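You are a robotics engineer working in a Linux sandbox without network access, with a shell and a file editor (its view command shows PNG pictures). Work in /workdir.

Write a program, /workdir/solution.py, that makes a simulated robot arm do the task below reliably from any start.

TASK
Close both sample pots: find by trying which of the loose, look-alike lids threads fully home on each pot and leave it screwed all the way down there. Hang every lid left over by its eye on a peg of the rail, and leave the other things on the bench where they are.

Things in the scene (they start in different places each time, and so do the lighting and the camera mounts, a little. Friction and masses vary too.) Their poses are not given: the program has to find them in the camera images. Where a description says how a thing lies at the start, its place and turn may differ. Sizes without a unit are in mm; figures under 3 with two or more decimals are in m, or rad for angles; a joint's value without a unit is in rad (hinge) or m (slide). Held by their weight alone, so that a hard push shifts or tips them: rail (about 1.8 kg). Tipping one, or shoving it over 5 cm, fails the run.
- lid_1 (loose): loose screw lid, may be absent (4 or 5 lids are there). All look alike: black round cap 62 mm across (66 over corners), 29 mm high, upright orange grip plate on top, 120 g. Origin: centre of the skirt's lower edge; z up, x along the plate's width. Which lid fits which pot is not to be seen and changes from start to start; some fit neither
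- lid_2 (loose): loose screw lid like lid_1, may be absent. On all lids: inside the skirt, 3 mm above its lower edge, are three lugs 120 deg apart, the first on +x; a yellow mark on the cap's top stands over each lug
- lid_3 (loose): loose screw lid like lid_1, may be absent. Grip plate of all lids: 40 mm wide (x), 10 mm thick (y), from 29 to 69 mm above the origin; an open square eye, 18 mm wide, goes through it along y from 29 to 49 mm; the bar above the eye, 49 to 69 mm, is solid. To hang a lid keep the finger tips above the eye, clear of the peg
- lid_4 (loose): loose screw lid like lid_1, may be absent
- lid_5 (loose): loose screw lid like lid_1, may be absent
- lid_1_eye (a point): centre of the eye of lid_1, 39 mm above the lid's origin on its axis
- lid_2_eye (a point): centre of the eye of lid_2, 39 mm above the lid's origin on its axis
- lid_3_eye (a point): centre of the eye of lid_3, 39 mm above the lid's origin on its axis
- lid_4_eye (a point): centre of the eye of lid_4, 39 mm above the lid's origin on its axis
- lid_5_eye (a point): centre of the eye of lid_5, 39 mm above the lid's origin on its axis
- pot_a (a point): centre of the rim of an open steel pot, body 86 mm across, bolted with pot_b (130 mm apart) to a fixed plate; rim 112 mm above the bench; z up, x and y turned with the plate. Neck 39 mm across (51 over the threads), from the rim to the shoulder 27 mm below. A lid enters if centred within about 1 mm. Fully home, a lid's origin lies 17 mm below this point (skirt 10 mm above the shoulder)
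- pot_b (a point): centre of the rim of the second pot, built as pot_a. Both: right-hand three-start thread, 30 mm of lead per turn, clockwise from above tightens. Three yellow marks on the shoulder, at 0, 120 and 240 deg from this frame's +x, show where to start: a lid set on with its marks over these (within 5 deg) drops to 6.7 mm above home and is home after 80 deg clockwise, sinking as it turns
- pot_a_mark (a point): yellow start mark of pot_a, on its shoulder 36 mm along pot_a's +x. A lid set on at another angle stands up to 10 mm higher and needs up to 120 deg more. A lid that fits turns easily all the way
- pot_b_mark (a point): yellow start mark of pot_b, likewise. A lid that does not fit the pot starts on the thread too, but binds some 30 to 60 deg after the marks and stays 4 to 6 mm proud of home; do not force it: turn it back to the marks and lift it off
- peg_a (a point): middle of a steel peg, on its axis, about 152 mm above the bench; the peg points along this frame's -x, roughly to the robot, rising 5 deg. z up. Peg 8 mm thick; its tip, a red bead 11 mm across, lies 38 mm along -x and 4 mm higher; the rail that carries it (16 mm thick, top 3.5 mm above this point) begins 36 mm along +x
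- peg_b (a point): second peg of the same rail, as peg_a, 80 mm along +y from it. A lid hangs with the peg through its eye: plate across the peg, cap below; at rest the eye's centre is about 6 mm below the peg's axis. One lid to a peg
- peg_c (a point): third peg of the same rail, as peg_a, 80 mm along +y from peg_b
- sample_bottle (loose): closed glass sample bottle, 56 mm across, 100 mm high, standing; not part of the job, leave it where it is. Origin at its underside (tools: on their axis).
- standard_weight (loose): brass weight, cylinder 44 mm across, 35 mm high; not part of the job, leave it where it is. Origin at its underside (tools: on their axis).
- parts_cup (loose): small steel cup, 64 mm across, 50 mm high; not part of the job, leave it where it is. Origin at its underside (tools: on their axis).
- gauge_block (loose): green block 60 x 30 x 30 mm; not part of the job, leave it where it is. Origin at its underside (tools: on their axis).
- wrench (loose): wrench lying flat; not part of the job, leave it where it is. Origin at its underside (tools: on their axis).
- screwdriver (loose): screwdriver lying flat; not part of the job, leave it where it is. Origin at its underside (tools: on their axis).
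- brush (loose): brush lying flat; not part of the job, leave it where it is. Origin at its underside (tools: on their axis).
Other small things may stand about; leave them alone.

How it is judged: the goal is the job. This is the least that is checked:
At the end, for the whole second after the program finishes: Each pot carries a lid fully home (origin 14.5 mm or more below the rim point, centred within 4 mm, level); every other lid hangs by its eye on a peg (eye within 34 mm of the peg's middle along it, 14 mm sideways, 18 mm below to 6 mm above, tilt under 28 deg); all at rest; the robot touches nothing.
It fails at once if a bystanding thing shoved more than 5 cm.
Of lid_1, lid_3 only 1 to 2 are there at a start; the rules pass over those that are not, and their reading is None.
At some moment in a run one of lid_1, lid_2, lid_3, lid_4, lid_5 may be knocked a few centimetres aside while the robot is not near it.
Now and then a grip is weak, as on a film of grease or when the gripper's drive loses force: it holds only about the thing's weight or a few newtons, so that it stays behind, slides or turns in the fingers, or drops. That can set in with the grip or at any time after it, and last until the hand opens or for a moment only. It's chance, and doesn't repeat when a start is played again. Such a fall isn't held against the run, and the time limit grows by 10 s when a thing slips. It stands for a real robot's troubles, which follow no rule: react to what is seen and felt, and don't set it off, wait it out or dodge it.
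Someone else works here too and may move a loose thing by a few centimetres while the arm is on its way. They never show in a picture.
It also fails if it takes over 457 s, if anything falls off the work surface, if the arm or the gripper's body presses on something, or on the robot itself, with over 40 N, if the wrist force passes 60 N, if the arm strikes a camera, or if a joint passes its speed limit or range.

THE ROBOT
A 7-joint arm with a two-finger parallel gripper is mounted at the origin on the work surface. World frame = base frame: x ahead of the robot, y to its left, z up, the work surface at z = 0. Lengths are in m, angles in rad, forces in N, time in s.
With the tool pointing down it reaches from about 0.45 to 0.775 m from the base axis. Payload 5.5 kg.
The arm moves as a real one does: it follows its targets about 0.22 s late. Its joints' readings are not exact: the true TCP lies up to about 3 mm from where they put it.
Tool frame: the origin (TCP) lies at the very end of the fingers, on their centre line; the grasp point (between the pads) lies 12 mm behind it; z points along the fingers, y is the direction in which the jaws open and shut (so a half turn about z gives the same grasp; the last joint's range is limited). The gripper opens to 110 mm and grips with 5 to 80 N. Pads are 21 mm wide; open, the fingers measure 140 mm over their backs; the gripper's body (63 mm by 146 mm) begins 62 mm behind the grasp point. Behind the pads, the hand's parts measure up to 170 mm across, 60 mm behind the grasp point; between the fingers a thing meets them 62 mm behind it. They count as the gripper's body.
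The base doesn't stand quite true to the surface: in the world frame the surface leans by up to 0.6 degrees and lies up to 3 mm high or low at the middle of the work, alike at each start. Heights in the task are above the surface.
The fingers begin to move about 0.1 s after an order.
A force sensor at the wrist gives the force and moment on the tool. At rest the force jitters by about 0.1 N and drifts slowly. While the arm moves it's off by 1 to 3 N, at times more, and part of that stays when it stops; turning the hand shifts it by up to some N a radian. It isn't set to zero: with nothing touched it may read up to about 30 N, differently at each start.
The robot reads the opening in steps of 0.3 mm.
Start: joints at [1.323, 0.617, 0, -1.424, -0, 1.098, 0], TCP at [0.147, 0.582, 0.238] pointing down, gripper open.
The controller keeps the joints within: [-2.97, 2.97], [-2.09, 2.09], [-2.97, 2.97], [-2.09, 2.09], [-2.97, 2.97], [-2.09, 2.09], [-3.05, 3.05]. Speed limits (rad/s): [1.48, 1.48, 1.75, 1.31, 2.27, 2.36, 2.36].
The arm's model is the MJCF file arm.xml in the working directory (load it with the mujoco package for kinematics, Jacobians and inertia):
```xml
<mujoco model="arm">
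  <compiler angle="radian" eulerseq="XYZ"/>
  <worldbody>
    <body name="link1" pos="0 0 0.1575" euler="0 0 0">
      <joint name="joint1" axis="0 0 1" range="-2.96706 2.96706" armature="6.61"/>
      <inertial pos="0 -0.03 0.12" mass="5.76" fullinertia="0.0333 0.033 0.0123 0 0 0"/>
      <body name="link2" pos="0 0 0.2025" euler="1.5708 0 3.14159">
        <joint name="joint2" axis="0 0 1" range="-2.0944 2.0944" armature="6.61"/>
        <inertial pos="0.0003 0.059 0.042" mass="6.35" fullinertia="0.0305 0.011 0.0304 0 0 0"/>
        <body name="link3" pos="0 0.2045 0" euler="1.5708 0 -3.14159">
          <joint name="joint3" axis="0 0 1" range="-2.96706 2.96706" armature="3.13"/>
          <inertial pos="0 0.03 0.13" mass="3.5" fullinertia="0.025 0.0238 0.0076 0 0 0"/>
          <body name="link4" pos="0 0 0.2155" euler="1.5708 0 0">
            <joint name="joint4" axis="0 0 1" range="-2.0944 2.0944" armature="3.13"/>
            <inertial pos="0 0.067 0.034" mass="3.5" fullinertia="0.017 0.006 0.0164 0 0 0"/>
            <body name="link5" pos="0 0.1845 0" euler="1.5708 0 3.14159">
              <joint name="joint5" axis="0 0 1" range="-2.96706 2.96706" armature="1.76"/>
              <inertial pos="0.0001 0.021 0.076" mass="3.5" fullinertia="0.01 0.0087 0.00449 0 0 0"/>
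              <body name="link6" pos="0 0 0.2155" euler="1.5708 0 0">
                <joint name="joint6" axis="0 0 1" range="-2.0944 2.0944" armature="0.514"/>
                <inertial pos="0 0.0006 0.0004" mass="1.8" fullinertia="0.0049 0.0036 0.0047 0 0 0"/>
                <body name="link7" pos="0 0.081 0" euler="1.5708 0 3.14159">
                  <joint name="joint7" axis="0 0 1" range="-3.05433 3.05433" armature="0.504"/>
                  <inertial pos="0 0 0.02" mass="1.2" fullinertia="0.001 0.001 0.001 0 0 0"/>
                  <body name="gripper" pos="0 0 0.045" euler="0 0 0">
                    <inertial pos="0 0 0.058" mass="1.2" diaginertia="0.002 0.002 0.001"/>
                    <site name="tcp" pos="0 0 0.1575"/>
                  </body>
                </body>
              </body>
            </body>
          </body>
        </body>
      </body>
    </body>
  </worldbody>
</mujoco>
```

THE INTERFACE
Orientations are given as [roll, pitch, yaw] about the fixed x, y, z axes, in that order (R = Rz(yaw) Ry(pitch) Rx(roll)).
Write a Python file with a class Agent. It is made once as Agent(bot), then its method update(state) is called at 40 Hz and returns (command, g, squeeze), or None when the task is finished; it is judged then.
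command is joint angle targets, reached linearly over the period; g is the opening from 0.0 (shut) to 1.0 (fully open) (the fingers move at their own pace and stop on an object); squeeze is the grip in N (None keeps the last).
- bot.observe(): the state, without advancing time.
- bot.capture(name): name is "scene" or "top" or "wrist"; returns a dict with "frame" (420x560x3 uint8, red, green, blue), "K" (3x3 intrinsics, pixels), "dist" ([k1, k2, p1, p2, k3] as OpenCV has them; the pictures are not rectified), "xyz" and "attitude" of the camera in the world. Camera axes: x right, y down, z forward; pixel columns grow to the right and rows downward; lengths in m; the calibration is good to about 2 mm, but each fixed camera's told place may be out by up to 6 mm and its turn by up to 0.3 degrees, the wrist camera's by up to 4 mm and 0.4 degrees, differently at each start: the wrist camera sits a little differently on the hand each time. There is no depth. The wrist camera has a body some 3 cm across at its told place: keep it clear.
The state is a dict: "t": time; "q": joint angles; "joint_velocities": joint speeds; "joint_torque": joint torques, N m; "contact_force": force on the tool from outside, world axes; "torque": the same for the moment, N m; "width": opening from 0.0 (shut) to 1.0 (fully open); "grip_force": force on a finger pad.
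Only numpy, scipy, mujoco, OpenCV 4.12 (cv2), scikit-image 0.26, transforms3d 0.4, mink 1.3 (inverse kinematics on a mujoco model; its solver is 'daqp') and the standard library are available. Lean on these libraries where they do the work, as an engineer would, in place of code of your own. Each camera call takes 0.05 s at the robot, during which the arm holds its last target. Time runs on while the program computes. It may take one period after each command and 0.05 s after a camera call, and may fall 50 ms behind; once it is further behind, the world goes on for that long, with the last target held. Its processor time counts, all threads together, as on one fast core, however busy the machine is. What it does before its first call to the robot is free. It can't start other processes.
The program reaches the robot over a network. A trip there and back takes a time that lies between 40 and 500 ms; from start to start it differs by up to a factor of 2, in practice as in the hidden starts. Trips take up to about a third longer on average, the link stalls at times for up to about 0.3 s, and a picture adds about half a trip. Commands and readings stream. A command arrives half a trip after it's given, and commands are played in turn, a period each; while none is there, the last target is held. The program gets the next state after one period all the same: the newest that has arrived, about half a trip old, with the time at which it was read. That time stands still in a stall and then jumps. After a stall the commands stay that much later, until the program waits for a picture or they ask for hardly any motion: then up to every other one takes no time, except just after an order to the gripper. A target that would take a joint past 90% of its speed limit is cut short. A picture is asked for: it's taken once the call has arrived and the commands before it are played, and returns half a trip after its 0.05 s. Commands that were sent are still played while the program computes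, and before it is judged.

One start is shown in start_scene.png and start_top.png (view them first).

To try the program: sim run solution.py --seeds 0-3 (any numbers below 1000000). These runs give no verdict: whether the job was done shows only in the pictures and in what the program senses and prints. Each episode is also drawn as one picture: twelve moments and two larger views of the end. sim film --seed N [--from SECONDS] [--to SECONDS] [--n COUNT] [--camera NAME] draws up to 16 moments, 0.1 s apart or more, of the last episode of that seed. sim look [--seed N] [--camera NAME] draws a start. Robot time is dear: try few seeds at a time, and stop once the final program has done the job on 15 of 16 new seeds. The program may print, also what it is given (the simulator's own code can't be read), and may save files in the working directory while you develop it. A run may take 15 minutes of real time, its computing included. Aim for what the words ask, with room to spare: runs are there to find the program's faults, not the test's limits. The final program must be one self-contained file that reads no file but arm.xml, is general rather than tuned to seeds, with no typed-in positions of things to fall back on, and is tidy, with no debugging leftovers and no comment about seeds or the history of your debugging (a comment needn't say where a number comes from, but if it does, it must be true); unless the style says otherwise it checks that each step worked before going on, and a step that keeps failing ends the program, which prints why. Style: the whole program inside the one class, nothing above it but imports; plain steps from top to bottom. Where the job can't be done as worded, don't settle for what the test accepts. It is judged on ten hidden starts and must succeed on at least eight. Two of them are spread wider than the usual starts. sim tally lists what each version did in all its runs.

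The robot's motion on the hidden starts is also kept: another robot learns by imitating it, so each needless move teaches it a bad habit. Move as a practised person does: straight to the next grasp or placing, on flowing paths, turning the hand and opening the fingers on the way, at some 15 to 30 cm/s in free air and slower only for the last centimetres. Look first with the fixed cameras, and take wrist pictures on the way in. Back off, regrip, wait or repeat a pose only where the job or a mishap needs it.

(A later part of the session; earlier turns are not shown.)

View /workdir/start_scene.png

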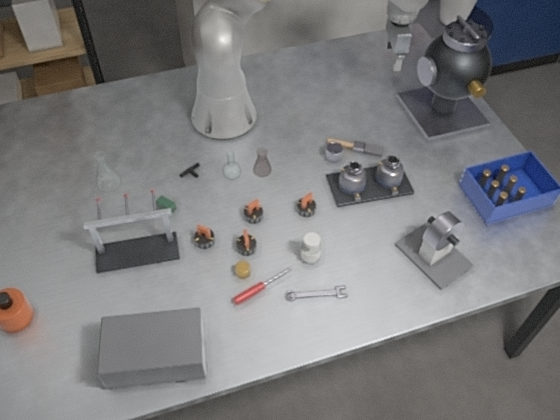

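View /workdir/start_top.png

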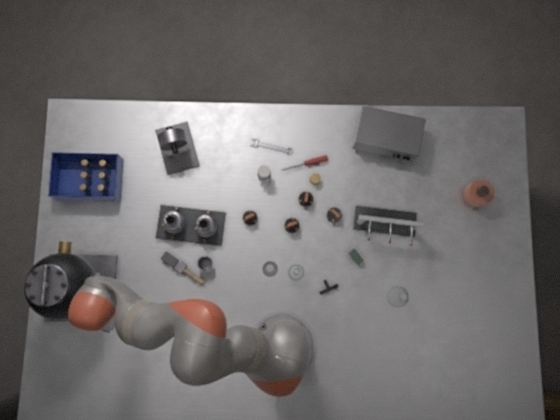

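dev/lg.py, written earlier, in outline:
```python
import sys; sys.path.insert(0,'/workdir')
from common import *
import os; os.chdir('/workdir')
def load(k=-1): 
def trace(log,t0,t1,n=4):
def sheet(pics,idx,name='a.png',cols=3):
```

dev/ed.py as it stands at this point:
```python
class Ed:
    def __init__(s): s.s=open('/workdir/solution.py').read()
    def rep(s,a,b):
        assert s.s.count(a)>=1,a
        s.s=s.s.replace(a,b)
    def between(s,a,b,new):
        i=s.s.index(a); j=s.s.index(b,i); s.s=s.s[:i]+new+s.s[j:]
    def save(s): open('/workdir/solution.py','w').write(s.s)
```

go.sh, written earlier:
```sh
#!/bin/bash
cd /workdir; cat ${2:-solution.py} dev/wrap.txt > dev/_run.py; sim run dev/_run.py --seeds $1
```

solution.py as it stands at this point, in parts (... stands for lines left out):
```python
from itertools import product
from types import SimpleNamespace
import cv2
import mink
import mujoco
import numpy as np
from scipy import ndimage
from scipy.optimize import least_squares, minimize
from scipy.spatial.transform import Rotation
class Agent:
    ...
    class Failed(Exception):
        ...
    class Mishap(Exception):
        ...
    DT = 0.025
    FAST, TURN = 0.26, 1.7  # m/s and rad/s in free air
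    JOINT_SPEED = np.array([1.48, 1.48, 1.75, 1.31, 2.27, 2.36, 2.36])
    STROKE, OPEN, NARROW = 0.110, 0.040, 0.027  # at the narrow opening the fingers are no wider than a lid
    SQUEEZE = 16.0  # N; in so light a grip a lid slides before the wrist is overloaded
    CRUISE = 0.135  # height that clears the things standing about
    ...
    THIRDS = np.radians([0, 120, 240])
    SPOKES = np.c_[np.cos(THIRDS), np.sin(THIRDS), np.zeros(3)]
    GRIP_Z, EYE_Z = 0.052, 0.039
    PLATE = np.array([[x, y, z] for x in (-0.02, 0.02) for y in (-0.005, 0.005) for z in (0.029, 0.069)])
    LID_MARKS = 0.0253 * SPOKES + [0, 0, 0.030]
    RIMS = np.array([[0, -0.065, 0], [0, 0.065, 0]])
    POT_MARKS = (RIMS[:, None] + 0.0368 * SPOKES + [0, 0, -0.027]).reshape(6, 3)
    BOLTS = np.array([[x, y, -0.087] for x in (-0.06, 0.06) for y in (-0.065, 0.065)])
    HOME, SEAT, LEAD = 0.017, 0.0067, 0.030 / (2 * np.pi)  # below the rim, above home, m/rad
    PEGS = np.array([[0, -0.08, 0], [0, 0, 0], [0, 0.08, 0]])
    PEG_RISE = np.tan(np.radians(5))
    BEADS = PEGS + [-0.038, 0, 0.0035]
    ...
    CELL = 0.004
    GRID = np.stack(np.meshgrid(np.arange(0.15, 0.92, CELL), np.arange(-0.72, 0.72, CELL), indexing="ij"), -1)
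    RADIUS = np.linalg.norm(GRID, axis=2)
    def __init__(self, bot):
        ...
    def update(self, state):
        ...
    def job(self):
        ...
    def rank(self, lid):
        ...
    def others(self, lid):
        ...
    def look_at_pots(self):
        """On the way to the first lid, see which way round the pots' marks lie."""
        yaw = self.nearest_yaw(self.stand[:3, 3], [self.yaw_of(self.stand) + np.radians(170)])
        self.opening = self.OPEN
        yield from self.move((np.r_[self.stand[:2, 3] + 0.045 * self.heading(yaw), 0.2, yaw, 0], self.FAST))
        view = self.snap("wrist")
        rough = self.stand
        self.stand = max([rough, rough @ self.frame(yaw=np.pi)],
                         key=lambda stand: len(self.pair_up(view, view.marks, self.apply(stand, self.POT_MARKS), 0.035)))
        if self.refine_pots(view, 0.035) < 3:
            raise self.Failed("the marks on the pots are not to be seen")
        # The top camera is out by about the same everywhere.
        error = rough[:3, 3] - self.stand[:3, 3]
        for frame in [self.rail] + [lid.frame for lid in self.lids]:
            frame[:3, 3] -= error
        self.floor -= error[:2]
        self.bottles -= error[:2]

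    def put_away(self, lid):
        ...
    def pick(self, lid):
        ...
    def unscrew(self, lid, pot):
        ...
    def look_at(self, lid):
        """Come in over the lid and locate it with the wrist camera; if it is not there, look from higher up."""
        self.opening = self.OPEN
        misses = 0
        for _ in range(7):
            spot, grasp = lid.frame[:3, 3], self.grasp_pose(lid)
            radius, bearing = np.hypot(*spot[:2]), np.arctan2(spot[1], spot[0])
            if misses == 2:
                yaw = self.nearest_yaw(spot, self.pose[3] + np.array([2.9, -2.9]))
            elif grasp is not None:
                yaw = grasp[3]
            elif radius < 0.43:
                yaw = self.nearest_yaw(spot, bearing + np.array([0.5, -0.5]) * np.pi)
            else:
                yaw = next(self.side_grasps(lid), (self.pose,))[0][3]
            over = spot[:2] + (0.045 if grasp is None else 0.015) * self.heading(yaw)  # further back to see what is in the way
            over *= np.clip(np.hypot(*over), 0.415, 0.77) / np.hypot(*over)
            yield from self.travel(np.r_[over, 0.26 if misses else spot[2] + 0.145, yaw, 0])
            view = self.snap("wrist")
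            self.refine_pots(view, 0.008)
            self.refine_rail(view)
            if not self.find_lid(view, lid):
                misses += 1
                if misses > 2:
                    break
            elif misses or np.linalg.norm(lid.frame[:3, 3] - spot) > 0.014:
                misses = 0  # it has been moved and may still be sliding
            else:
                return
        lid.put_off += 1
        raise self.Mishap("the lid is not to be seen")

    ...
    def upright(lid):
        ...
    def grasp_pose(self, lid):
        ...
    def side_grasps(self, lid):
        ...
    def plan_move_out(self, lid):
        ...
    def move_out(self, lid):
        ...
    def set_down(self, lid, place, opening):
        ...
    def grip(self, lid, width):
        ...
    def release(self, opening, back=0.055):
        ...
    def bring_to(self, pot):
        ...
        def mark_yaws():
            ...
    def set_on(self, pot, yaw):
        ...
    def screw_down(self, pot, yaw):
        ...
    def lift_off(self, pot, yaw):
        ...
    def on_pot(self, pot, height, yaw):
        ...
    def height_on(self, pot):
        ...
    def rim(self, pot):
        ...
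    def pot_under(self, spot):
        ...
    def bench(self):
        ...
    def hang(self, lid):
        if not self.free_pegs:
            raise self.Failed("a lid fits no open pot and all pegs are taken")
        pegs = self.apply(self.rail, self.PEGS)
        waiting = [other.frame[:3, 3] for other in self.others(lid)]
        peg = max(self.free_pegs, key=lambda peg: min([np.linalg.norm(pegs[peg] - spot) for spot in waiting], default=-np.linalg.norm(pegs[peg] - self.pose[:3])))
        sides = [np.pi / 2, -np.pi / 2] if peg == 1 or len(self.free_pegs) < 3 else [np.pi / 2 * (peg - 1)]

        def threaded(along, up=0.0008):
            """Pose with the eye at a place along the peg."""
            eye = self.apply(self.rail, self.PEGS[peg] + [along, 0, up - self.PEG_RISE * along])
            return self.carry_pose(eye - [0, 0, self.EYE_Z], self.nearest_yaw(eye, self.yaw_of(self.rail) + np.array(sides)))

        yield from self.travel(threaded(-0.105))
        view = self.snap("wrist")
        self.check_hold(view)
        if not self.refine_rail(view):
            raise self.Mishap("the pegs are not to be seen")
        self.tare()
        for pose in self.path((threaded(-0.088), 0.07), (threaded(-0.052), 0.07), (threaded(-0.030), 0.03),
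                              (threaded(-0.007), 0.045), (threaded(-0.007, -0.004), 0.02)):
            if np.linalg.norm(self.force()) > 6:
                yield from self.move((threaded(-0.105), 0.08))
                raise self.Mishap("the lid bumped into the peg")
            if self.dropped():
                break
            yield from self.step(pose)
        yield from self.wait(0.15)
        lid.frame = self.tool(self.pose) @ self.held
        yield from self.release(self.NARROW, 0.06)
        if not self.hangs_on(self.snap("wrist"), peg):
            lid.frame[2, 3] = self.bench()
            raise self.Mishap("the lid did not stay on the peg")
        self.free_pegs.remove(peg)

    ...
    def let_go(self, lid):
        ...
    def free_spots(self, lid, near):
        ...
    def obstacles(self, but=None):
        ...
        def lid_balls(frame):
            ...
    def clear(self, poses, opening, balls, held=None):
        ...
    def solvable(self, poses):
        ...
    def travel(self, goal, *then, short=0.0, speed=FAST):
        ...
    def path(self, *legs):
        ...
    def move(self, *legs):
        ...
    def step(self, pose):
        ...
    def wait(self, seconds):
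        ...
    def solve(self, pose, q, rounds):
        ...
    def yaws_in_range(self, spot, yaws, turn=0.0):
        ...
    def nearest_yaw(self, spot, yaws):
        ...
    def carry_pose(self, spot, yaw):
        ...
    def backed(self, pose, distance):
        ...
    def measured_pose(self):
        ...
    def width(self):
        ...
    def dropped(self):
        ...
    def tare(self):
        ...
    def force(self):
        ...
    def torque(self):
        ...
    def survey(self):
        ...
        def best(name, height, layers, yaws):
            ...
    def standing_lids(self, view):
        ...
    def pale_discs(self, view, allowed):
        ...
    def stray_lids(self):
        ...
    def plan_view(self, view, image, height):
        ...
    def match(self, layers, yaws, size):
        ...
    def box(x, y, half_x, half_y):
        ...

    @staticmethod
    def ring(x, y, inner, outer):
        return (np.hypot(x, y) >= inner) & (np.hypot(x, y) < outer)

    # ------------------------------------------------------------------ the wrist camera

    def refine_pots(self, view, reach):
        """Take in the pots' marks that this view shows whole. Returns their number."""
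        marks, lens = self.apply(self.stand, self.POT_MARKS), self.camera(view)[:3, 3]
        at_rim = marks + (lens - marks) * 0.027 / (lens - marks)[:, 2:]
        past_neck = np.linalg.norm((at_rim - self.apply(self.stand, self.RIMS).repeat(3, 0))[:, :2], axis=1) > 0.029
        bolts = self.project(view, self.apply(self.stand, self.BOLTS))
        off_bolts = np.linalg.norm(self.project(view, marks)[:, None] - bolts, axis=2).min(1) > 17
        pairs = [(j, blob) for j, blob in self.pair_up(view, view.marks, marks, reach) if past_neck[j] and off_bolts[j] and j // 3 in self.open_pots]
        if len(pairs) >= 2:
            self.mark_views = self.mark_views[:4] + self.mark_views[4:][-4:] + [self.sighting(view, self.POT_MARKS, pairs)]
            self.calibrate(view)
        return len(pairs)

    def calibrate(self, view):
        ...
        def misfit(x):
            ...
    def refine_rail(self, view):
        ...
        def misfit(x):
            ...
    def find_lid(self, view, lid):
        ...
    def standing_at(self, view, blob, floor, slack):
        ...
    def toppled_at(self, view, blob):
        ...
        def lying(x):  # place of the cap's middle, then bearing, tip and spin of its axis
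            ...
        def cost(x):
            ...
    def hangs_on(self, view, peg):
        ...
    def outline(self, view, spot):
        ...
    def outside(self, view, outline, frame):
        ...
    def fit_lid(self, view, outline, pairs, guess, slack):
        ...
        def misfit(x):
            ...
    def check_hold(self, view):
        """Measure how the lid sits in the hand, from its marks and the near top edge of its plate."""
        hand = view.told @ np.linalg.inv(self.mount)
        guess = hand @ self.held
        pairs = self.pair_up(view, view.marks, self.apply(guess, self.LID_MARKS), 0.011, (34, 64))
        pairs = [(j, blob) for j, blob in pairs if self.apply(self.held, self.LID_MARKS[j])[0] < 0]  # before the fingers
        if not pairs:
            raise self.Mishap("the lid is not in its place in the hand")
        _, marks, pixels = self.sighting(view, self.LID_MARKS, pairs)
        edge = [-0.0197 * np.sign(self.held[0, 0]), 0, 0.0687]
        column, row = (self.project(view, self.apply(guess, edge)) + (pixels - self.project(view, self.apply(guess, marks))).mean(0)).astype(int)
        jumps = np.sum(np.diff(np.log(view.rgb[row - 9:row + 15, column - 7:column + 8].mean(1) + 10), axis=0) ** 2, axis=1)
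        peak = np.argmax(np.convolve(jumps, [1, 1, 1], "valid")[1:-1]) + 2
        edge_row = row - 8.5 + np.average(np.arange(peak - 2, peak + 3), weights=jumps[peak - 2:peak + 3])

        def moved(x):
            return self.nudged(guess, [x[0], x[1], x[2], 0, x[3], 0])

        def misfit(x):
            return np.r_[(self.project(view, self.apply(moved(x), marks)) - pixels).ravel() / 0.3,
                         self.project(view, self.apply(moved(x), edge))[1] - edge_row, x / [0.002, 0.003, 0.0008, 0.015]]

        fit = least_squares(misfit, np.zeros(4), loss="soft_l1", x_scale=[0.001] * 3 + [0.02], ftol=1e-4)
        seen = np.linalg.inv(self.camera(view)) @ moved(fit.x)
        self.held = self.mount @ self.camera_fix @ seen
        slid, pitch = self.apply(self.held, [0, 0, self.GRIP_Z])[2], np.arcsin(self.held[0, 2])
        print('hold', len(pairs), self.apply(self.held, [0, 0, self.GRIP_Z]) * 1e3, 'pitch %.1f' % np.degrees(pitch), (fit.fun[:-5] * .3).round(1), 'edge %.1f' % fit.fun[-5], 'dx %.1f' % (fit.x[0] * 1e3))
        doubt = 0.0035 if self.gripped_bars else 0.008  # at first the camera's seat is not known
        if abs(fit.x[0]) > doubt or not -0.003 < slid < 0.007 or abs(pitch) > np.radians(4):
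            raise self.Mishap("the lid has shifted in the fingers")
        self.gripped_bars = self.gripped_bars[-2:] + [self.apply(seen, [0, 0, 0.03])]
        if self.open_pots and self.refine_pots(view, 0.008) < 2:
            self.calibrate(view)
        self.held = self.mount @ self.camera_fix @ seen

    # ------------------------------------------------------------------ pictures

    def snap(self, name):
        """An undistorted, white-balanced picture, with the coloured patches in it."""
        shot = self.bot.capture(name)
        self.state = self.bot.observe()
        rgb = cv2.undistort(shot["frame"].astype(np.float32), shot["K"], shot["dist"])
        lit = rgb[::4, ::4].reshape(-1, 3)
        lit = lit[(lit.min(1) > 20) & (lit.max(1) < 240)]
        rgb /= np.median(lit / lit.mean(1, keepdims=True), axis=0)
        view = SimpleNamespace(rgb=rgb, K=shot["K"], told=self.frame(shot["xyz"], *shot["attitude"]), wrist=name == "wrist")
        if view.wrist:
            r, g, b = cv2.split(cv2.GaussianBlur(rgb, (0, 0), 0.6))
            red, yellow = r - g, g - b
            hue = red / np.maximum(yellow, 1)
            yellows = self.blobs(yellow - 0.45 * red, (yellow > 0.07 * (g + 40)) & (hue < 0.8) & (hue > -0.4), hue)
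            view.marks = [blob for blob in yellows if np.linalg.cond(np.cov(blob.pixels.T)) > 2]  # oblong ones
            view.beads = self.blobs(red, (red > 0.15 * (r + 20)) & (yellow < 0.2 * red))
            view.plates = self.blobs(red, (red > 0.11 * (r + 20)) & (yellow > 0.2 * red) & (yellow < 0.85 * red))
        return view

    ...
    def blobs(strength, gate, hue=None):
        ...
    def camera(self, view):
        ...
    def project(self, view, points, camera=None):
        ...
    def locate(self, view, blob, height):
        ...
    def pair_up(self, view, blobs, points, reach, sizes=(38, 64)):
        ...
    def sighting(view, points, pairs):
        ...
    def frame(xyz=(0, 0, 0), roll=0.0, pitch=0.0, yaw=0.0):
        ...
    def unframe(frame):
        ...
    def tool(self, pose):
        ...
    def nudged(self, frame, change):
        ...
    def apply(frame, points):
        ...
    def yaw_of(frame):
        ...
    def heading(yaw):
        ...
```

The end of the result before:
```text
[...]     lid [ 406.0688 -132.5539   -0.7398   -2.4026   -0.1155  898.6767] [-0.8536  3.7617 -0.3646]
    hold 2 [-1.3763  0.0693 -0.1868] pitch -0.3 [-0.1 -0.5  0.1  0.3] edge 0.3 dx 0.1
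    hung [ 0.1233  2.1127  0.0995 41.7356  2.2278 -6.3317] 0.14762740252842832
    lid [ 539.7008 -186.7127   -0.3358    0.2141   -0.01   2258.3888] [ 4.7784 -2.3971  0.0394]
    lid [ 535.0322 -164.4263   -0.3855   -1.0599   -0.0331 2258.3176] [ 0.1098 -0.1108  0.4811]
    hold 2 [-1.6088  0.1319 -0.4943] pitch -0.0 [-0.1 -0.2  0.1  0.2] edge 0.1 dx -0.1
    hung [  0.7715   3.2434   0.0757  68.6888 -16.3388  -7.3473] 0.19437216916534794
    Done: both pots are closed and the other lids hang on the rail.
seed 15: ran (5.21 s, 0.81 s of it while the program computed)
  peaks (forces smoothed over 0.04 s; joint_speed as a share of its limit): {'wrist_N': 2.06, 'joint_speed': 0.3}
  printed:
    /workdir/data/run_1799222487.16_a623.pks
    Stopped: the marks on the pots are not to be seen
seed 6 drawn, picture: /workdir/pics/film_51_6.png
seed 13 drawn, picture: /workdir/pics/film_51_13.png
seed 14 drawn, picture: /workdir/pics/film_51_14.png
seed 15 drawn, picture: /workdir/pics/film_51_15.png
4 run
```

```bash
cd /workdir/dev && cat > h.py <<'E'
from lg import *
from solution import Agent
l,p=load(sys.argv[1])
class Bot:
    i=0
    def capture(s,n): s.i+=1; return p[s.i-1][1]
    def observe(s): return l[0]['st']
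a=Agent(Bot()); a.state=l[0]['st']; a.q=a.state['q']; a.pose=a.measured_pose(); a.survey(); print(a.unframe(a.stand))
v=a.snap('wrist'); im=np.clip(v.rgb,0,255).astype(np.uint8).copy()
for m in v.marks: print(m.centre,m.area,a.locate(v,m,0.085)); cv2.circle(im,tuple(m.centre.astype(int)),12,(255,0,0),1)
for st,c in ((a.stand,(0,255,0)),(a.stand@a.frame(yaw=np.pi),(0,0,255))):
    for q in a.project(v,a.apply(st,a.POT_MARKS)): cv2.circle(im,tuple(q.astype(int)),3,c,1)
    print([j for j,_ in a.pair_up(v,v.marks,a.apply(st,a.POT_MARKS),0.035)])
save('a.png',cv2.resize(np.hstack([im,p[1][1]['frame']]),None,fx=1.7,fy=1.7))
E
python h.py a623
```

View /workdir/pics/a.png

```text
[ 0.546   0.336   0.112   0.      0.     -0.1745]
[413.8335  45.8191] 129.01944 (array([0.5765, 0.2588, 0.085 ]), np.float64(58.381720884643514))
[222.2039  63.1632] 159.74344 (array([0.6002, 0.3864, 0.085 ]), np.float64(74.05064597741867))
[458.0269 127.0142] 78.135025 (array([0.5156, 0.2369, 0.085 ]), np.float64(39.80256985706452))
[367.2302 134.6259] 107.81911 (array([0.5275, 0.3004, 0.085 ]), np.float64(55.54159381436475))
[275.5389 142.464 ] 134.67496 (array([0.5395, 0.3654, 0.085 ]), np.float64(70.18465090090974))
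[187.7364 150.5506] 124.107895 (array([0.5508, 0.4284, 0.085 ]), np.float64(65.4616141650765))
[339.4385 344.0738] 153.47418 (array([0.3626, 0.3575, 0.085 ]), np.float64(111.53129731062255))
[0, 1, 2]
[4, 5]
```

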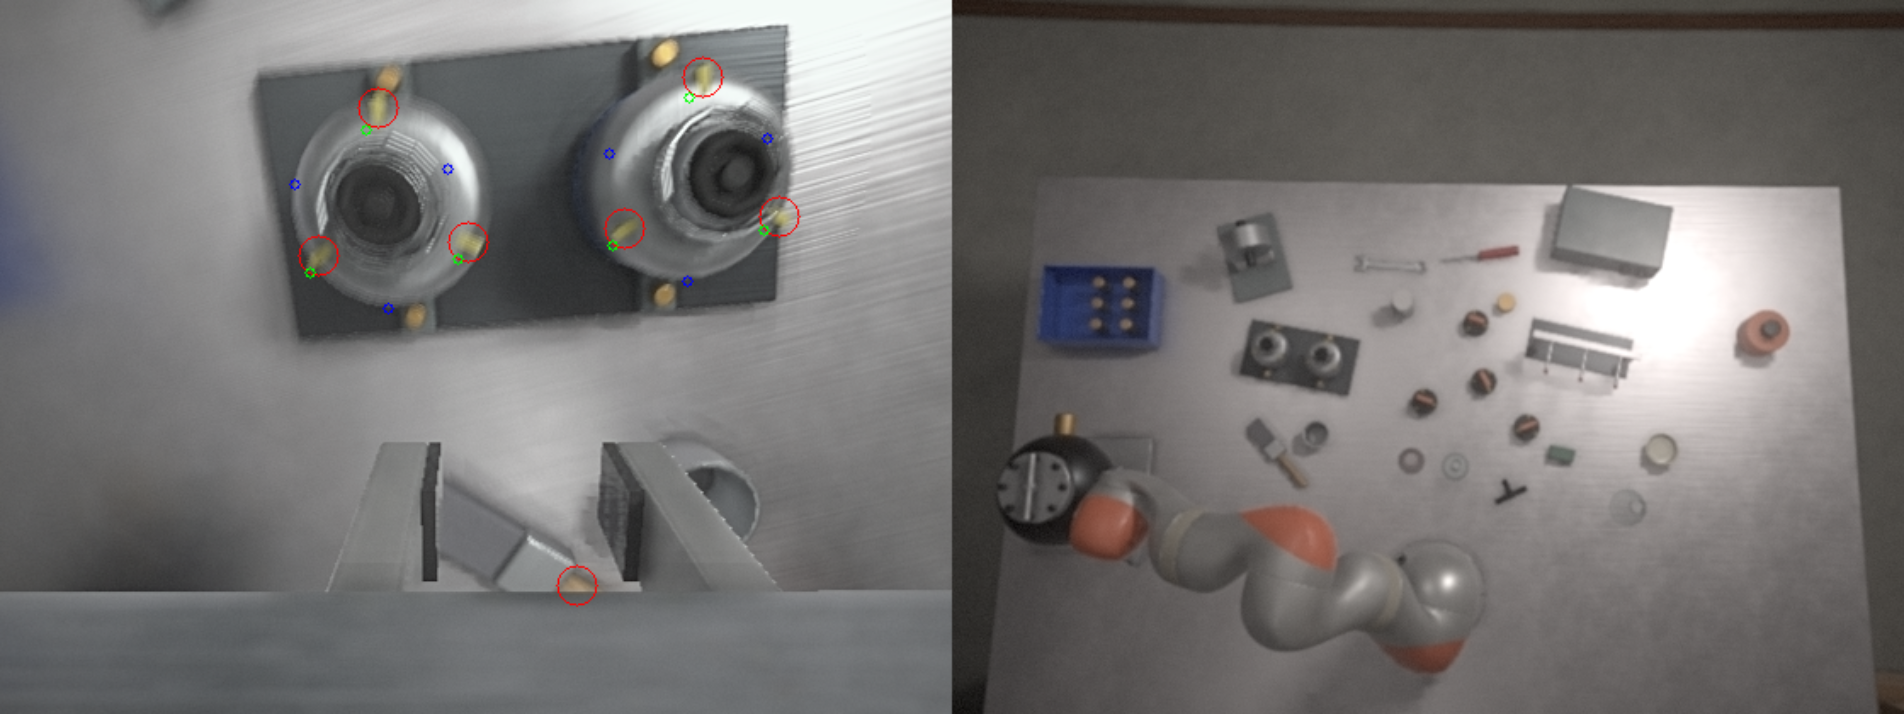

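```bash
cd /workdir/dev && cat > i.py <<'E'
from lg import *
from solution import Agent
a=Agent(None)
for f in sorted(glob.glob('/workdir/data/run_*'))[-12:]:
    l,p=load(f); a.state=l[0]['st']; c=p[0][1]; mount=np.linalg.inv(a.tool(a.measured_pose()))@a.frame(c['xyz'],*c['attitude']); out=[]
    for x in p[2:14]:
        if x[0]!='wrist': continue
        c=x[1]; T=a.tool(l[x[2]-1]['pose'])@mount; d=np.linalg.inv(T)@a.frame(c['xyz'],*c['attitude'])
        out.append('%s %.1f/%.0f'%(x[3].split('/')[-1][-4:],np.linalg.norm(d[:3,3])*1e3,abs(a.unframe(d)[5])*1e3))
    print(f[-8:-4],' '.join(out))
l,p=load('a623'); raw(l,3.3,6,3)
E
python i.py
```

```text
938e pots 24.0/46 k_at 25.8/66 g_to 2.7/84 g_to 13.6/0 hang 19.6/2 hang 12.2/0 k_at 19.7/21 k_at 15.9/15 g_to 7.0/138 g_to 13.6/0 hang 18.8/28 hang 11.1/0
1eb4 pots 22.7/54 k_at 22.6/98 g_to 17.1/133 k_at 22.0/54 k_at 9.0/0
f407 pots 23.9/52 k_at 29.8/128 g_to 7.8/135 g_to 13.6/0 k_at 17.1/12 g_to 4.8/59 k_at 19.2/50 k_at 24.1/107 hang 15.5/130 hang 13.0/0 k_at 15.7/83 hang 14.8/132
35a8 pots 25.7/83 k_at 22.0/6 g_to 9.5/135 g_to 13.7/0 k_at 6.3/4 g_to 20.5/1 k_at 10.0/141 g_to 9.0/124 hang 19.3/15 hang 13.0/0 k_at 16.6/36 k_at 11.9/0
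f5c4 pots 22.4/75 k_at 20.3/22 g_to 7.2/133 k_at 8.5/119 g_to 8.7/125 g_to 13.7/0 hang 19.7/8 hang 12.5/0 k_at 15.6/57 g_to 22.1/77 k_at 25.7/67 g_to 13.0/135
ce33 pots 22.7/80 k_at 16.1/77 g_to 14.5/138 k_at 8.4/118 g_to 8.5/125 g_to 13.7/0 hang 15.4/10 hang 12.2/0 k_at 18.6/33 k_at 18.3/23 g_to 15.4/128 k_at 10.0/140
5403 pots 24.3/66 k_at 16.5/45 g_to 25.5/118 g_to 12.7/0 hang 20.2/13 hang 13.0/0 k_at 20.1/41 g_to 7.2/133 k_at 26.7/84 g_to 22.0/55 hang 16.5/11 hang 13.0/0
44ef pots 22.7/54 k_at 23.0/100 g_to 16.5/128 k_at 21.9/54
a623 pots 23.9/78
7c9c pots 22.7/54 k_at 22.9/99 g_to 16.7/130 k_at 21.9/54 k_at 9.6/120 g_to 23.5/85 hang 20.9/7 hang 13.0/0 k_at 20.1/2 g_to 21.0/1 hang 20.4/8 hang 13.0/0
e246 pots 24.4/51 k_at 20.7/7 g_to 21.4/6 g_to 7.4/124 hang 19.6/25 hang 12.5/0 k_at 17.0/41 g_to 20.9/8 g_to 13.6/0 k_at 20.9/25 g_to 18.9/130 k_at 10.0/140
d6fa pots 24.4/63 k_at 30.6/136 g_to 6.8/133 k_at 18.7/72 k_at 11.7/5 g_to 15.5/118 k_at 19.4/5 k_at 13.1/67 hang 15.8/114 hang 12.9/0 k_at 17.7/18 hang 15.5/52
3.32 [503. 352. 200.] [ 2.8 -0. ] [420. 406. 209.] [0. 0. 0.] w 40.0 g 40 0 look_at_pots/move/step
3.40 [504. 351. 200.] [ 2.79 -0.  ] [438. 395. 207.] [ 0.2 -0.1  0.2] w 40.0 g 40 0 look_at_pots/move/step
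```

```bash
cd /workdir/dev && cat > e5.py <<'E'
from ed import Ed
e=Ed()
e.between("        yield from self.move((np.r_[self.stand[:2, 3] + 0.045","        # The top camera is out","""        rough = self.stand
        for back, height in ((0.045, 0.2), (0.015, 0.23), (0.07, 0.23)):  # further views only if the first will not do
            yield from self.move((np.r_[rough[:2, 3] + back * self.heading(yaw), height, yaw, 0], self.FAST))
            view = yield from self.look()
            self.stand = max([rough, rough @ self.frame(yaw=np.pi)],
                             key=lambda stand: len(self.pair_up(view, view.marks, self.apply(stand, self.POT_MARKS), 0.035)))
            if self.refine_pots(view, 0.035, least=3):
                break
        else:
            raise self.Failed("the marks on the pots are not to be seen")
""")
e.rep('view = self.snap("wrist")','view = yield from self.look()')
e.rep('if not self.hangs_on(self.snap("wrist"), peg):','if not self.hangs_on((yield from self.look()), peg):')
e.rep("    def snap(self, name):",'''    def look(self):
        """A wrist picture, once the lagging arm has slowed enough not to blur it."""
        yield from self.wait(0.2)
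        return self.snap("wrist")

    def snap(self, name):''')
e.rep('''def refine_pots(self, view, reach):
        """Take in the pots' marks that this view shows whole. Returns their number."""''','''def refine_pots(self, view, reach=0.008, least=2):
        """Take in the pots' marks that this view shows whole. Returns whether there were enough."""''')
e.rep("        if len(pairs) >= 2:\n","        if len(pairs) >= least:\n")
e.rep("        return len(pairs)\n","        return len(pairs) >= least\n")
e.rep("self.refine_pots(view, 0.008) < 2","not self.refine_pots(view)")
e.rep("self.refine_pots(view, 0.008)","self.refine_pots(view)")
e.save()
E
python e5.py; cd ..;  dev/go.sh 15,16,17,18 | grep -v -E '^    (rail|   stand|bottomed|tight)'
```

```text
seed 15: ran (104.46 s, 0.98 s of it while the program computed)
  peaks (forces smoothed over 0.04 s; joint_speed as a share of its limit): {'wrist_N': 32.08, 'joint_speed': 0.71}; upsets: ['lid_4 knocked at 40.1 s']
  printed:
    /workdir/data/run_1799222714.55_011b.pks
    pots 4 [ 551.   330.4  112.2    0.5    0.7 -175.6   -0.    -0.     0.1    0.8    0.4    0.1] 0.14
    lid [  439.922     23.4281     0.5614    -0.0654    -0.1638 -1900.217 ] [-7.0558 -2.9967  0.4102]
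    hold 2 [-3.3211  2.9157 -0.3002] pitch -0.5 [-0.1 -0.   0.1  0. ] edge 0.5 dx -1.9
    pots 3 [ 549.6  327.1  112.1    0.4   -0.2 -180.2    2.8   -0.1    0.     0.2    2.2    6.1] 0.32
    seat 1.9 [-0.9225  0.134   4.7421]
    hold 2 [-5.682  -0.3931 -7.1196] pitch -0.7 [-0.3  0.2  0.3 -0.2] edge 0.4 dx -2.3
    20 s: the lid has shifted in the fingers
    lid [  524.5841   135.3671     0.5071     1.2091    -0.0354 -2276.6092] [-2.3936 -3.0577  0.4039]
    hold 2 [-3.5803 -0.1811 -2.4004] pitch -0.0 [-0.3  0.1  0.3 -0.1] edge 0.3 dx -2.1
    pots 2 [ 549.4  327.1  112.     0.9   -0.8 -179.8    2.6    0.    -0.     0.     3.     5.5] 0.39
    seat 3.1 [-0.8124 -0.5317  5.5452]
    lid [  639.1091   -97.5776     1.7773     0.4324     0.711  -1903.7385] [ 0.1314 -0.0024  1.6261]
    hold 1 [-1.5653  0.1061 -0.0514] pitch 0.4 [0. 0.] edge -0.3 dx 0.0
    pots 3 [ 549.9  326.9  112.1    0.4   -1.6 -177.     2.3   -0.     0.1    1.8    5.2    5.5] 0.71
    seat 0.6 [-0.0521 -0.6464  5.0427]
    hold 1 [-2.0363 -0.1056  0.7616] pitch 0.4 [-0. -0.] edge 0.1 dx 0.2
    pots 3 [ 549.8  327.   112.2    0.2   -1.1 -178.     2.2   -0.1    0.1    1.1    5.2    5.5] 0.61
    hung [-2.0851  3.4829 -0.142  73.0288 27.8894 10.2155] 0.31278836666618304
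    lid [  493.5222  -117.9423     0.73       1.1401    -0.0134 -2630.0025] [-1.4555 -0.3672  0.5788]
    hold 2 [-2.5189 -0.0263 -0.6725] pitch -0.2 [-0.2 -0.2  0.2  0.1] edge 0.3 dx -1.0
    pots 2 [ 549.9  327.1  112.3   -0.    -1.2 -180.7    2.6   -0.3    0.     0.9    3.3    6.9] 0.77
    seat 1.3 [-0.4661 -0.2432  4.866 ]
    hold 2 [-2.7263 -0.0385 -0.4979] pitch -0.3 [-0.2 -0.2  0.2  0.1] edge 0.2 dx -0.1
    pots 2 [ 549.9  327.   112.3   -0.1   -1.1 -179.7    2.4   -0.2    0.1    1.1    4.1    6.5] 0.68
    hung [ -0.4844   3.5204   0.3046  74.213  -12.3429   6.9949] 0.1897865324964414
    lid [ 385.6563 -220.5995    0.5692   -0.6824    0.6284 1957.5861] [-1.3215 -7.0243  0.418 ]
    hold 1 [-2.1305 -0.0718  0.0075] pitch 0.1 [-0.  0.] edge -0.1 dx 0.6
    pots 2 [ 550.   327.2  112.4   -1.3   -0.2 -180.2    2.7   -0.2    0.1    1.8    2.6    6.9] 0.82
    seat 1.2 [ 0.045  -0.2906  4.548 ]
    Done: both pots are closed and the other lids hang on the rail.
seed 16: ran (148.25 s, 0.97 s of it while the program computed)
  peaks (forces smoothed over 0.04 s; joint_speed as a share of its limit): {'wrist_N': 31.85, 'joint_speed': 0.73}; upsets: ['lid_1 was moved 20 mm at 5.7 s']
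  printed:
    /workdir/data/run_1799222714.53_f3d5.pks
    pots 4 [527.1 249.1 111.8  -1.1  -0.2 -23.4   0.    0.   -0.1  -0.4  -1.   -0.3] 0.44
    lid [485.5394  33.8902   0.6051  -1.3118   0.4526 713.2982] [2.3988 0.7956 0.7721]
    hold 1 [-2.4676  0.2441 -0.0185] pitch 0.4 [0. 0.] edge -0.3 dx 0.9
    pots 2 [529.8 248.4 111.4  -1.3  -1.3 -20.1  -0.1  -1.5  -0.6   4.2   0.5  -1.4] 0.53
    seat 1.1 [-0.8987 -0.2139  5.622 ]
    hold 1 [-4.4314 -0.0031  1.1283] pitch 1.0 [-0.  0.] edge -0.2 dx -0.3
    pots 2 [530.6 248.5 111.6  -4.   -1.2 -30.3   1.   -1.7  -0.8   6.4  -5.6   6.2] 0.6
    seat 0.4 [-0.2379 -0.1854  5.3389]
    lid [  420.6482   -75.0721     0.2313     2.6336    -0.0644 -1140.3949] [ 5.5077 -0.1667  0.3983]
    hold 1 [-1.3648  0.026  -0.1014] pitch 0.7 [0. 0.] edge -0.5 dx -0.2
    pots 2 [530.5 248.5 111.7  -3.   -1.  -29.9   0.9  -1.9  -0.9   5.3  -4.9   5.3] 0.54
    seat 1.2 [-0.6562 -0.8328  6.2659]
    hold 1 [-0.7854 -0.214   0.9074] pitch 1.7 [-0.   0.1] edge -0.7 dx -0.8
    pots 2 [530.5 248.5 111.7  -3.   -1.  -30.    0.7  -1.9  -0.9   5.2  -4.3   5.6] 0.54
    hung [-1.1463  3.5122 -0.1487 71.6157 18.0116  0.301 ] 0.30712261949375375
    lid [620.6556 -94.9686  -0.1731   0.3062   0.0112 430.5374] [21.515  -4.0632 -0.0061]
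    lid [620.5801 -94.9523  -0.161    0.3544  -0.167  429.5298] [-0.0755  0.0163  0.0121]
    lid [570.4884   5.3577   1.0657   0.018    0.2106 434.7406] [-0.6522  0.2631  1.4104]
    hold 1 [-2.124  -0.0793 -0.0808] pitch 1.0 [-0.   0.1] edge -0.5 dx 0.5
    pots 2 [530.4 248.6 111.6  -3.6  -1.5 -28.6   0.6  -1.4  -1.    6.6  -4.    4.7] 0.69
    77 s: the lid slid in the fingers as it was set on
    lid [ 528.33    181.4906  102.6866  -10.0173   -7.1956 1910.9703] [-0.2885 -2.1463  4.82  ]
    hold 2 [-0.9793  0.0395  0.076 ] pitch -0.3 [ 0.  -0.3 -0.   0.3] edge -0.1 dx 0.5
    pots 2 [530.5 248.5 111.5  -3.6  -0.5 -30.6   0.7  -2.   -0.5   5.4  -4.2   6. ] 0.72
    seat 1.6 [-0.4664 -0.7784  5.0416]
    hold 2 [-1.2768  0.0241  0.7309] pitch -0.1 [-0.2 -0.4  0.2  0.3] edge -0.0 dx 0.0
    pots 2 [530.5 248.5 111.6  -3.8  -0.9 -29.9   0.8  -1.7  -0.7   6.2  -4.7   5.1] 0.65
    hung [-0.1703  4.5148  0.2643 93.6576 -5.7411 -4.9149] 0.1956468450912041
    lid [ 512.8248 -137.2432   -0.3319   -0.5445    0.2387  639.6488] [ 1.6842  1.6621 -0.1648]
    lid [426.6457 -90.7217   0.0562  -0.5656   0.3089 641.3076] [-0.4949  0.1836  0.4568]
    hold 1 [-1.8637  0.0631 -0.0777] pitch 0.8 [0.  0.1] edge -0.5 dx 0.3
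    pots 2 [530.5 248.5 111.6  -3.8  -0.9 -29.8   0.9  -1.7  -0.7   6.3  -5.2   4.9] 0.65
    seat 1.0 [-0.6626 -0.0619  5.2122]
    hold 1 [-1.1554 -0.1565  0.7709] pitch 1.5 [-0.  0.] edge -0.5 dx -0.8
    pots 2 [530.5 248.5 111.6  -3.8  -0.9 -29.9   0.7  -1.8  -0.7   6.1  -4.5   5.2] 0.64
    hung [-0.613   3.8979  0.0735 72.9485 12.4205  6.2651] 0.09958347338312024
    lid [ 393.3765 -184.3203   -0.0839   -0.5706    0.6066 1999.0801] [ 6.236  -1.4149  0.0832]
    hold 1 [-2.726   0.3175  0.0223] pitch 0.2 [0. 0.] edge -0.1 dx 1.2
    pots 2 [530.5 248.5 111.4  -3.8  -1.5 -30.    0.9  -1.2  -0.6   8.4  -5.2   5.6] 0.66
    seat 4.0 [ 0.351  -0.8162  7.2812]
    Done: both pots are closed and the other lids hang on the rail.
seed 17: ran (140.9 s, 0.96 s of it while the program computed)
  peaks (forces smoothed over 0.04 s; joint_speed as a share of its limit): {'wrist_N': 28.65, 'joint_speed': 0.75}; upsets: ['lid_4 knocked at 44.3 s']
  printed:
    /workdir/data/run_1799222714.50_cd17.pks
    pots 4 [596.7 179.4 112.9  -1.5   0.2 -12.7  -0.   -0.1   0.3  -0.   -1.4  -0.4] 0.18
    pots 3 [595.5 180.  112.6   0.1  -0.6 -15.3  -0.    0.7   0.4  -1.7  -3.2  -0.8] 0.37
    lid [  476.212    148.0943     1.0494     0.8558     0.5068 -1472.5655] [-0.4716  4.7337  0.1646]
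    hold 1 [-1.4019  0.4421 -0.0643] pitch 0.4 [0. 0.] edge -0.3 dx -0.2
    pots 5 [595.3 179.4 112.6   0.4  -1.3 -19.    1.    0.8   0.4  -1.4  -6.    4. ] 0.46
    seat 1.2 [-0.4021 -0.0238  5.2335]
    hold 1 [-1.0103 -0.0241  1.0467] pitch 1.0 [-0.  0.] edge -0.4 dx -0.4
    pots 2 [595.4 179.5 112.6   0.3  -1.8 -18.5   0.9   0.8   0.4  -0.8  -6.1   3.3] 0.39
    seat 0.2 [ 0.0064 -0.0665  4.7714]
    hold 1 [-0.9279 -0.0047  1.1968] pitch 1.3 [-0.  0.] edge -0.2 dx -0.2
    pots 2 [595.3 179.5 112.6   0.6  -1.5 -18.7   1.    0.8   0.4  -1.2  -6.2   3.3] 0.37
    hung [-1.5364  3.4306 -0.1893 68.7952 27.4676 -6.4079] 0.23266821516585878
    lid [ 426.3951   12.2583    0.9079    0.7372    0.4727 2143.6591] [-2.2884 -3.1023  0.0231]
    hold 1 [-2.2806 -0.0943  0.0345] pitch 0.0 [-0.  0.] edge -0.0 dx 0.8
    pots 5 [595.2 179.6 112.6  -2.5  -4.1 -21.    1.1   1.1   0.4   0.2  -7.    4.9] 0.62
    seat 1.3 [-0.7837  0.0042  5.3015]
    hold 1 [-1.6627 -0.2086  1.2877] pitch 0.5 [-0.  0.] edge -0.3 dx -0.5
    pots 2 [595.3 179.5 112.6  -1.6  -3.2 -20.4   1.    1.2   0.5   0.6  -6.4   4.8] 0.48
    seat 0.4 [-0.5092 -0.3792  4.8684]
    hold 1 [-1.656  -0.132   1.7641] pitch 0.3 [-0. -0.] edge 0.2 dx 0.0
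    pots 2 [595.3 179.5 112.6  -1.7  -2.7 -20.5   0.8   1.2   0.5   0.6  -6.    5. ] 0.47
    hung [  0.0982   7.9622   0.43   137.4634  -1.3133 -18.6635] 0.48519428874809023
    lid [564.4651 -77.062    0.8008  -0.1093  -0.0183 882.2251] [-0.2185 -0.4226 -0.0839]
    lid [543.9577 -44.6934   1.1189  -0.322    0.2617 882.5798] [-0.7258 -0.054   0.5504]
    hold 1 [-2.2056 -0.0475 -0.0384] pitch 0.6 [-0.  0.] edge -0.4 dx 0.6
    pots 2 [595.3 179.6 112.7  -3.1  -3.3 -20.9   0.8   1.5   0.5   1.8  -6.    5.4] 0.47
    seat 0.6 [-0.5126 -0.5474  5.1279]
    lid [ 472.32   -102.718     0.8347    1.5681   -0.1701 -553.6624] [-4.3635  1.9214 -0.0501]
    hold 1 [-1.8605  0.1139 -0.0835] pitch 0.9 [0.  0.1] edge -0.5 dx 0.2
    pots 2 [595.3 179.6 112.6  -3.5  -5.1 -20.7   0.6   2.    0.7   4.3  -5.2   5.4] 0.53
    seat 1.4 [-0.4592 -0.5174  5.2512]
    hold 1 [-1.2262  0.0273  1.4519] pitch 1.4 [-0.  0.] edge -0.3 dx -0.5
    pots 2 [595.3 179.6 112.6  -3.   -4.2 -20.7   0.8   1.7   0.6   2.8  -5.7   5.2] 0.5
    hung [-0.4763  3.7653  0.0615 72.3438  9.5562 -5.0711] 0.1633495008723287
    lid [ 430.1838 -203.813     0.882     0.6436    0.5894 -420.6393] [-58.4998   4.8264  -0.0028]
    lid [ 429.6838 -203.9222    0.7711    0.5264    0.3527 -421.2302] [-0.5001 -0.1092 -0.1108]
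    hold 1 [-1.7088  0.1665 -0.0857] pitch 0.9 [0.  0.1] edge -0.5 dx 0.1
    pots 2 [595.2 179.6 112.5  -3.5  -5.7 -20.6   0.7   2.1   0.8   4.5  -5.3   5.2] 0.53
    seat 1.8 [ 0.0134 -0.9091  4.5322]
    Done: both pots are closed and the other lids hang on the rail.
seed 18: ran (116.53 s, 0.95 s of it while the program computed)
  peaks (forces smoothed over 0.04 s; joint_speed as a share of its limit): {'wrist_N': 31.7, 'joint_speed': 0.76}; upsets: ['lid_1 was moved 35 mm at 6.2 s', 'lid_2 knocked at 8.6 s']
  printed:
    /workdir/data/run_1799222714.59_a773.pks
    pots 4 [ 443.5  323.5  111.9   -0.5    0.1 -158.4    0.     0.    -0.    -0.    -0.5   -0.1] 0.13
    lid [ 458.3178  119.0974    0.7154   -1.5027   -0.0576 1689.8541] [ 6.7717 -0.4454  0.859 ]
    hold 2 [-0.0687 -1.0427  2.0331] pitch -4.3 [ 0.3 -0.1 -0.3  0. ] edge 0.5 dx 0.8
    12 s: the lid has shifted in the fingers
    lid [  444.1284   122.9203     0.3625     0.9624    -0.0564 -2253.5234] [ 0.5823 -0.6225  0.506 ]
    hold 2 [-2.2374 -1.1021 -1.0172] pitch -0.0 [-0.2  0.   0.2 -0. ] edge 0.2 dx -0.7
    pots 2 [ 446.   323.3  111.6    1.1   -1.1 -163.5   -0.8   -2.3   -0.7    0.5   -1.2    6. ] 0.41
    seat 1.2 [-0.5861 -0.0507  6.1037]
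    hold 2 [-6.505  -0.2919 -5.7294] pitch 0.0 [-0.3  0.5  0.3 -1.1] edge 0.2 dx -1.9
    31 s: the lid has shifted in the fingers
    pots 3 [ 447.1  323.8  111.6   -7.5    3.6 -167.9   -0.7    0.7    0.    15.5   -2.8    4.8] 0.93
    lid [  550.2368   205.9532     0.4511     0.5572     0.2144 -2257.8993] [-1.3094 -1.5896  0.8663]
    40 s: the lid slipped out of the fingers
    pots 2 [ 446.9  323.8  111.4   -4.7    4.6 -167.2   -0.6    0.2   -0.2   12.7   -3.6    4.7] 0.82
    lid [  550.6163   205.6057     0.0069     0.6203     0.106  -2264.7584] [ 0.4763 -0.3087  0.4399]
    hold 2 [-1.1493  0.0184 -1.441 ] pitch 0.7 [-0.2 -0.2  0.2  0.3] edge -0.3 dx 0.4
    pots 4 [ 447.2  323.9  111.7   -5.6    2.1 -165.4   -0.     1.6    0.3   20.1   -6.3    6.2] 0.96
    seat 0.6 [-0.0962 -0.1733  5.2455]
    lid [  525.215     12.634      0.5586    -0.0238     0.4246 -1274.5688] [33.6689 17.0912  0.7021]
    lid [  525.5521    12.8584     0.2844     0.3818     0.2172 -1274.1878] [ 0.3371  0.2245 -0.2742]
    hold 2 [-0.0236 -0.0611 -0.5688] pitch 0.5 [-0.1 -0.2  0.1  0.2] edge -0.4 dx 1.6
    pots 2 [ 447.1  324.   111.6   -6.2    2.  -167.3   -0.2    0.6    0.    15.8   -5.6    5.9] 0.99
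    seat 0.1 [-0.5978 -0.3078  7.3186]
    hold 2 [-1.2417 -0.1511 -1.8775] pitch 0.5 [-0.2 -0.1  0.2  0.1] edge 0.0 dx -0.8
    pots 2 [ 447.1  324.   111.6   -6.2    1.9 -167.    -0.3    0.9    0.1   17.1   -5.3    6. ] 0.9
    hung [  0.8279   4.7519   0.1653  86.5578 -23.0923 -13.0515] 0.15219831964508046
    lid [  385.6932  -171.1809    -0.3338     0.238     -0.2857 -1198.9056] [-21.8529 -34.7237  -0.1903]
    lid [  385.8658  -171.32       0.0255     0.7019     0.0487 -1192.119 ] [ 0.1726 -0.1391  0.3593]
    hold 2 [-0.3166 -0.0441 -0.1107] pitch 0.4 [-0.  -0.3  0.   0.3] edge -0.3 dx 1.2
    pots 2 [ 447.1  324.   111.5   -4.     1.8 -168.7   -0.1    1.4    0.2   18.7   -5.9    7.5] 0.96
    seat 0.5 [ 0.0822 -0.3158  4.9367]
    lid [  594.6038  -132.953      0.543      1.642     -0.2675 -1117.3935] [ 7.0577 -0.4958  0.6865]
    hold 1 [ 0.6162 -0.2668 -0.1764] pitch 0.8 [-0.  0.] edge -0.6 dx -2.2
    hung [  0.8189   2.963   -0.1746  65.5501 -33.526   -8.7936] 0.16823257814317572
    Done: both pots are closed and the other lids hang on the rail.
seed 15 drawn, picture: /workdir/pics/film_55_15.png
seed 16 drawn, picture: /workdir/pics/film_55_16.png
seed 17 drawn, picture: /workdir/pics/film_55_17.png
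seed 18 drawn, picture: /workdir/pics/film_55_18.png
4 run
```

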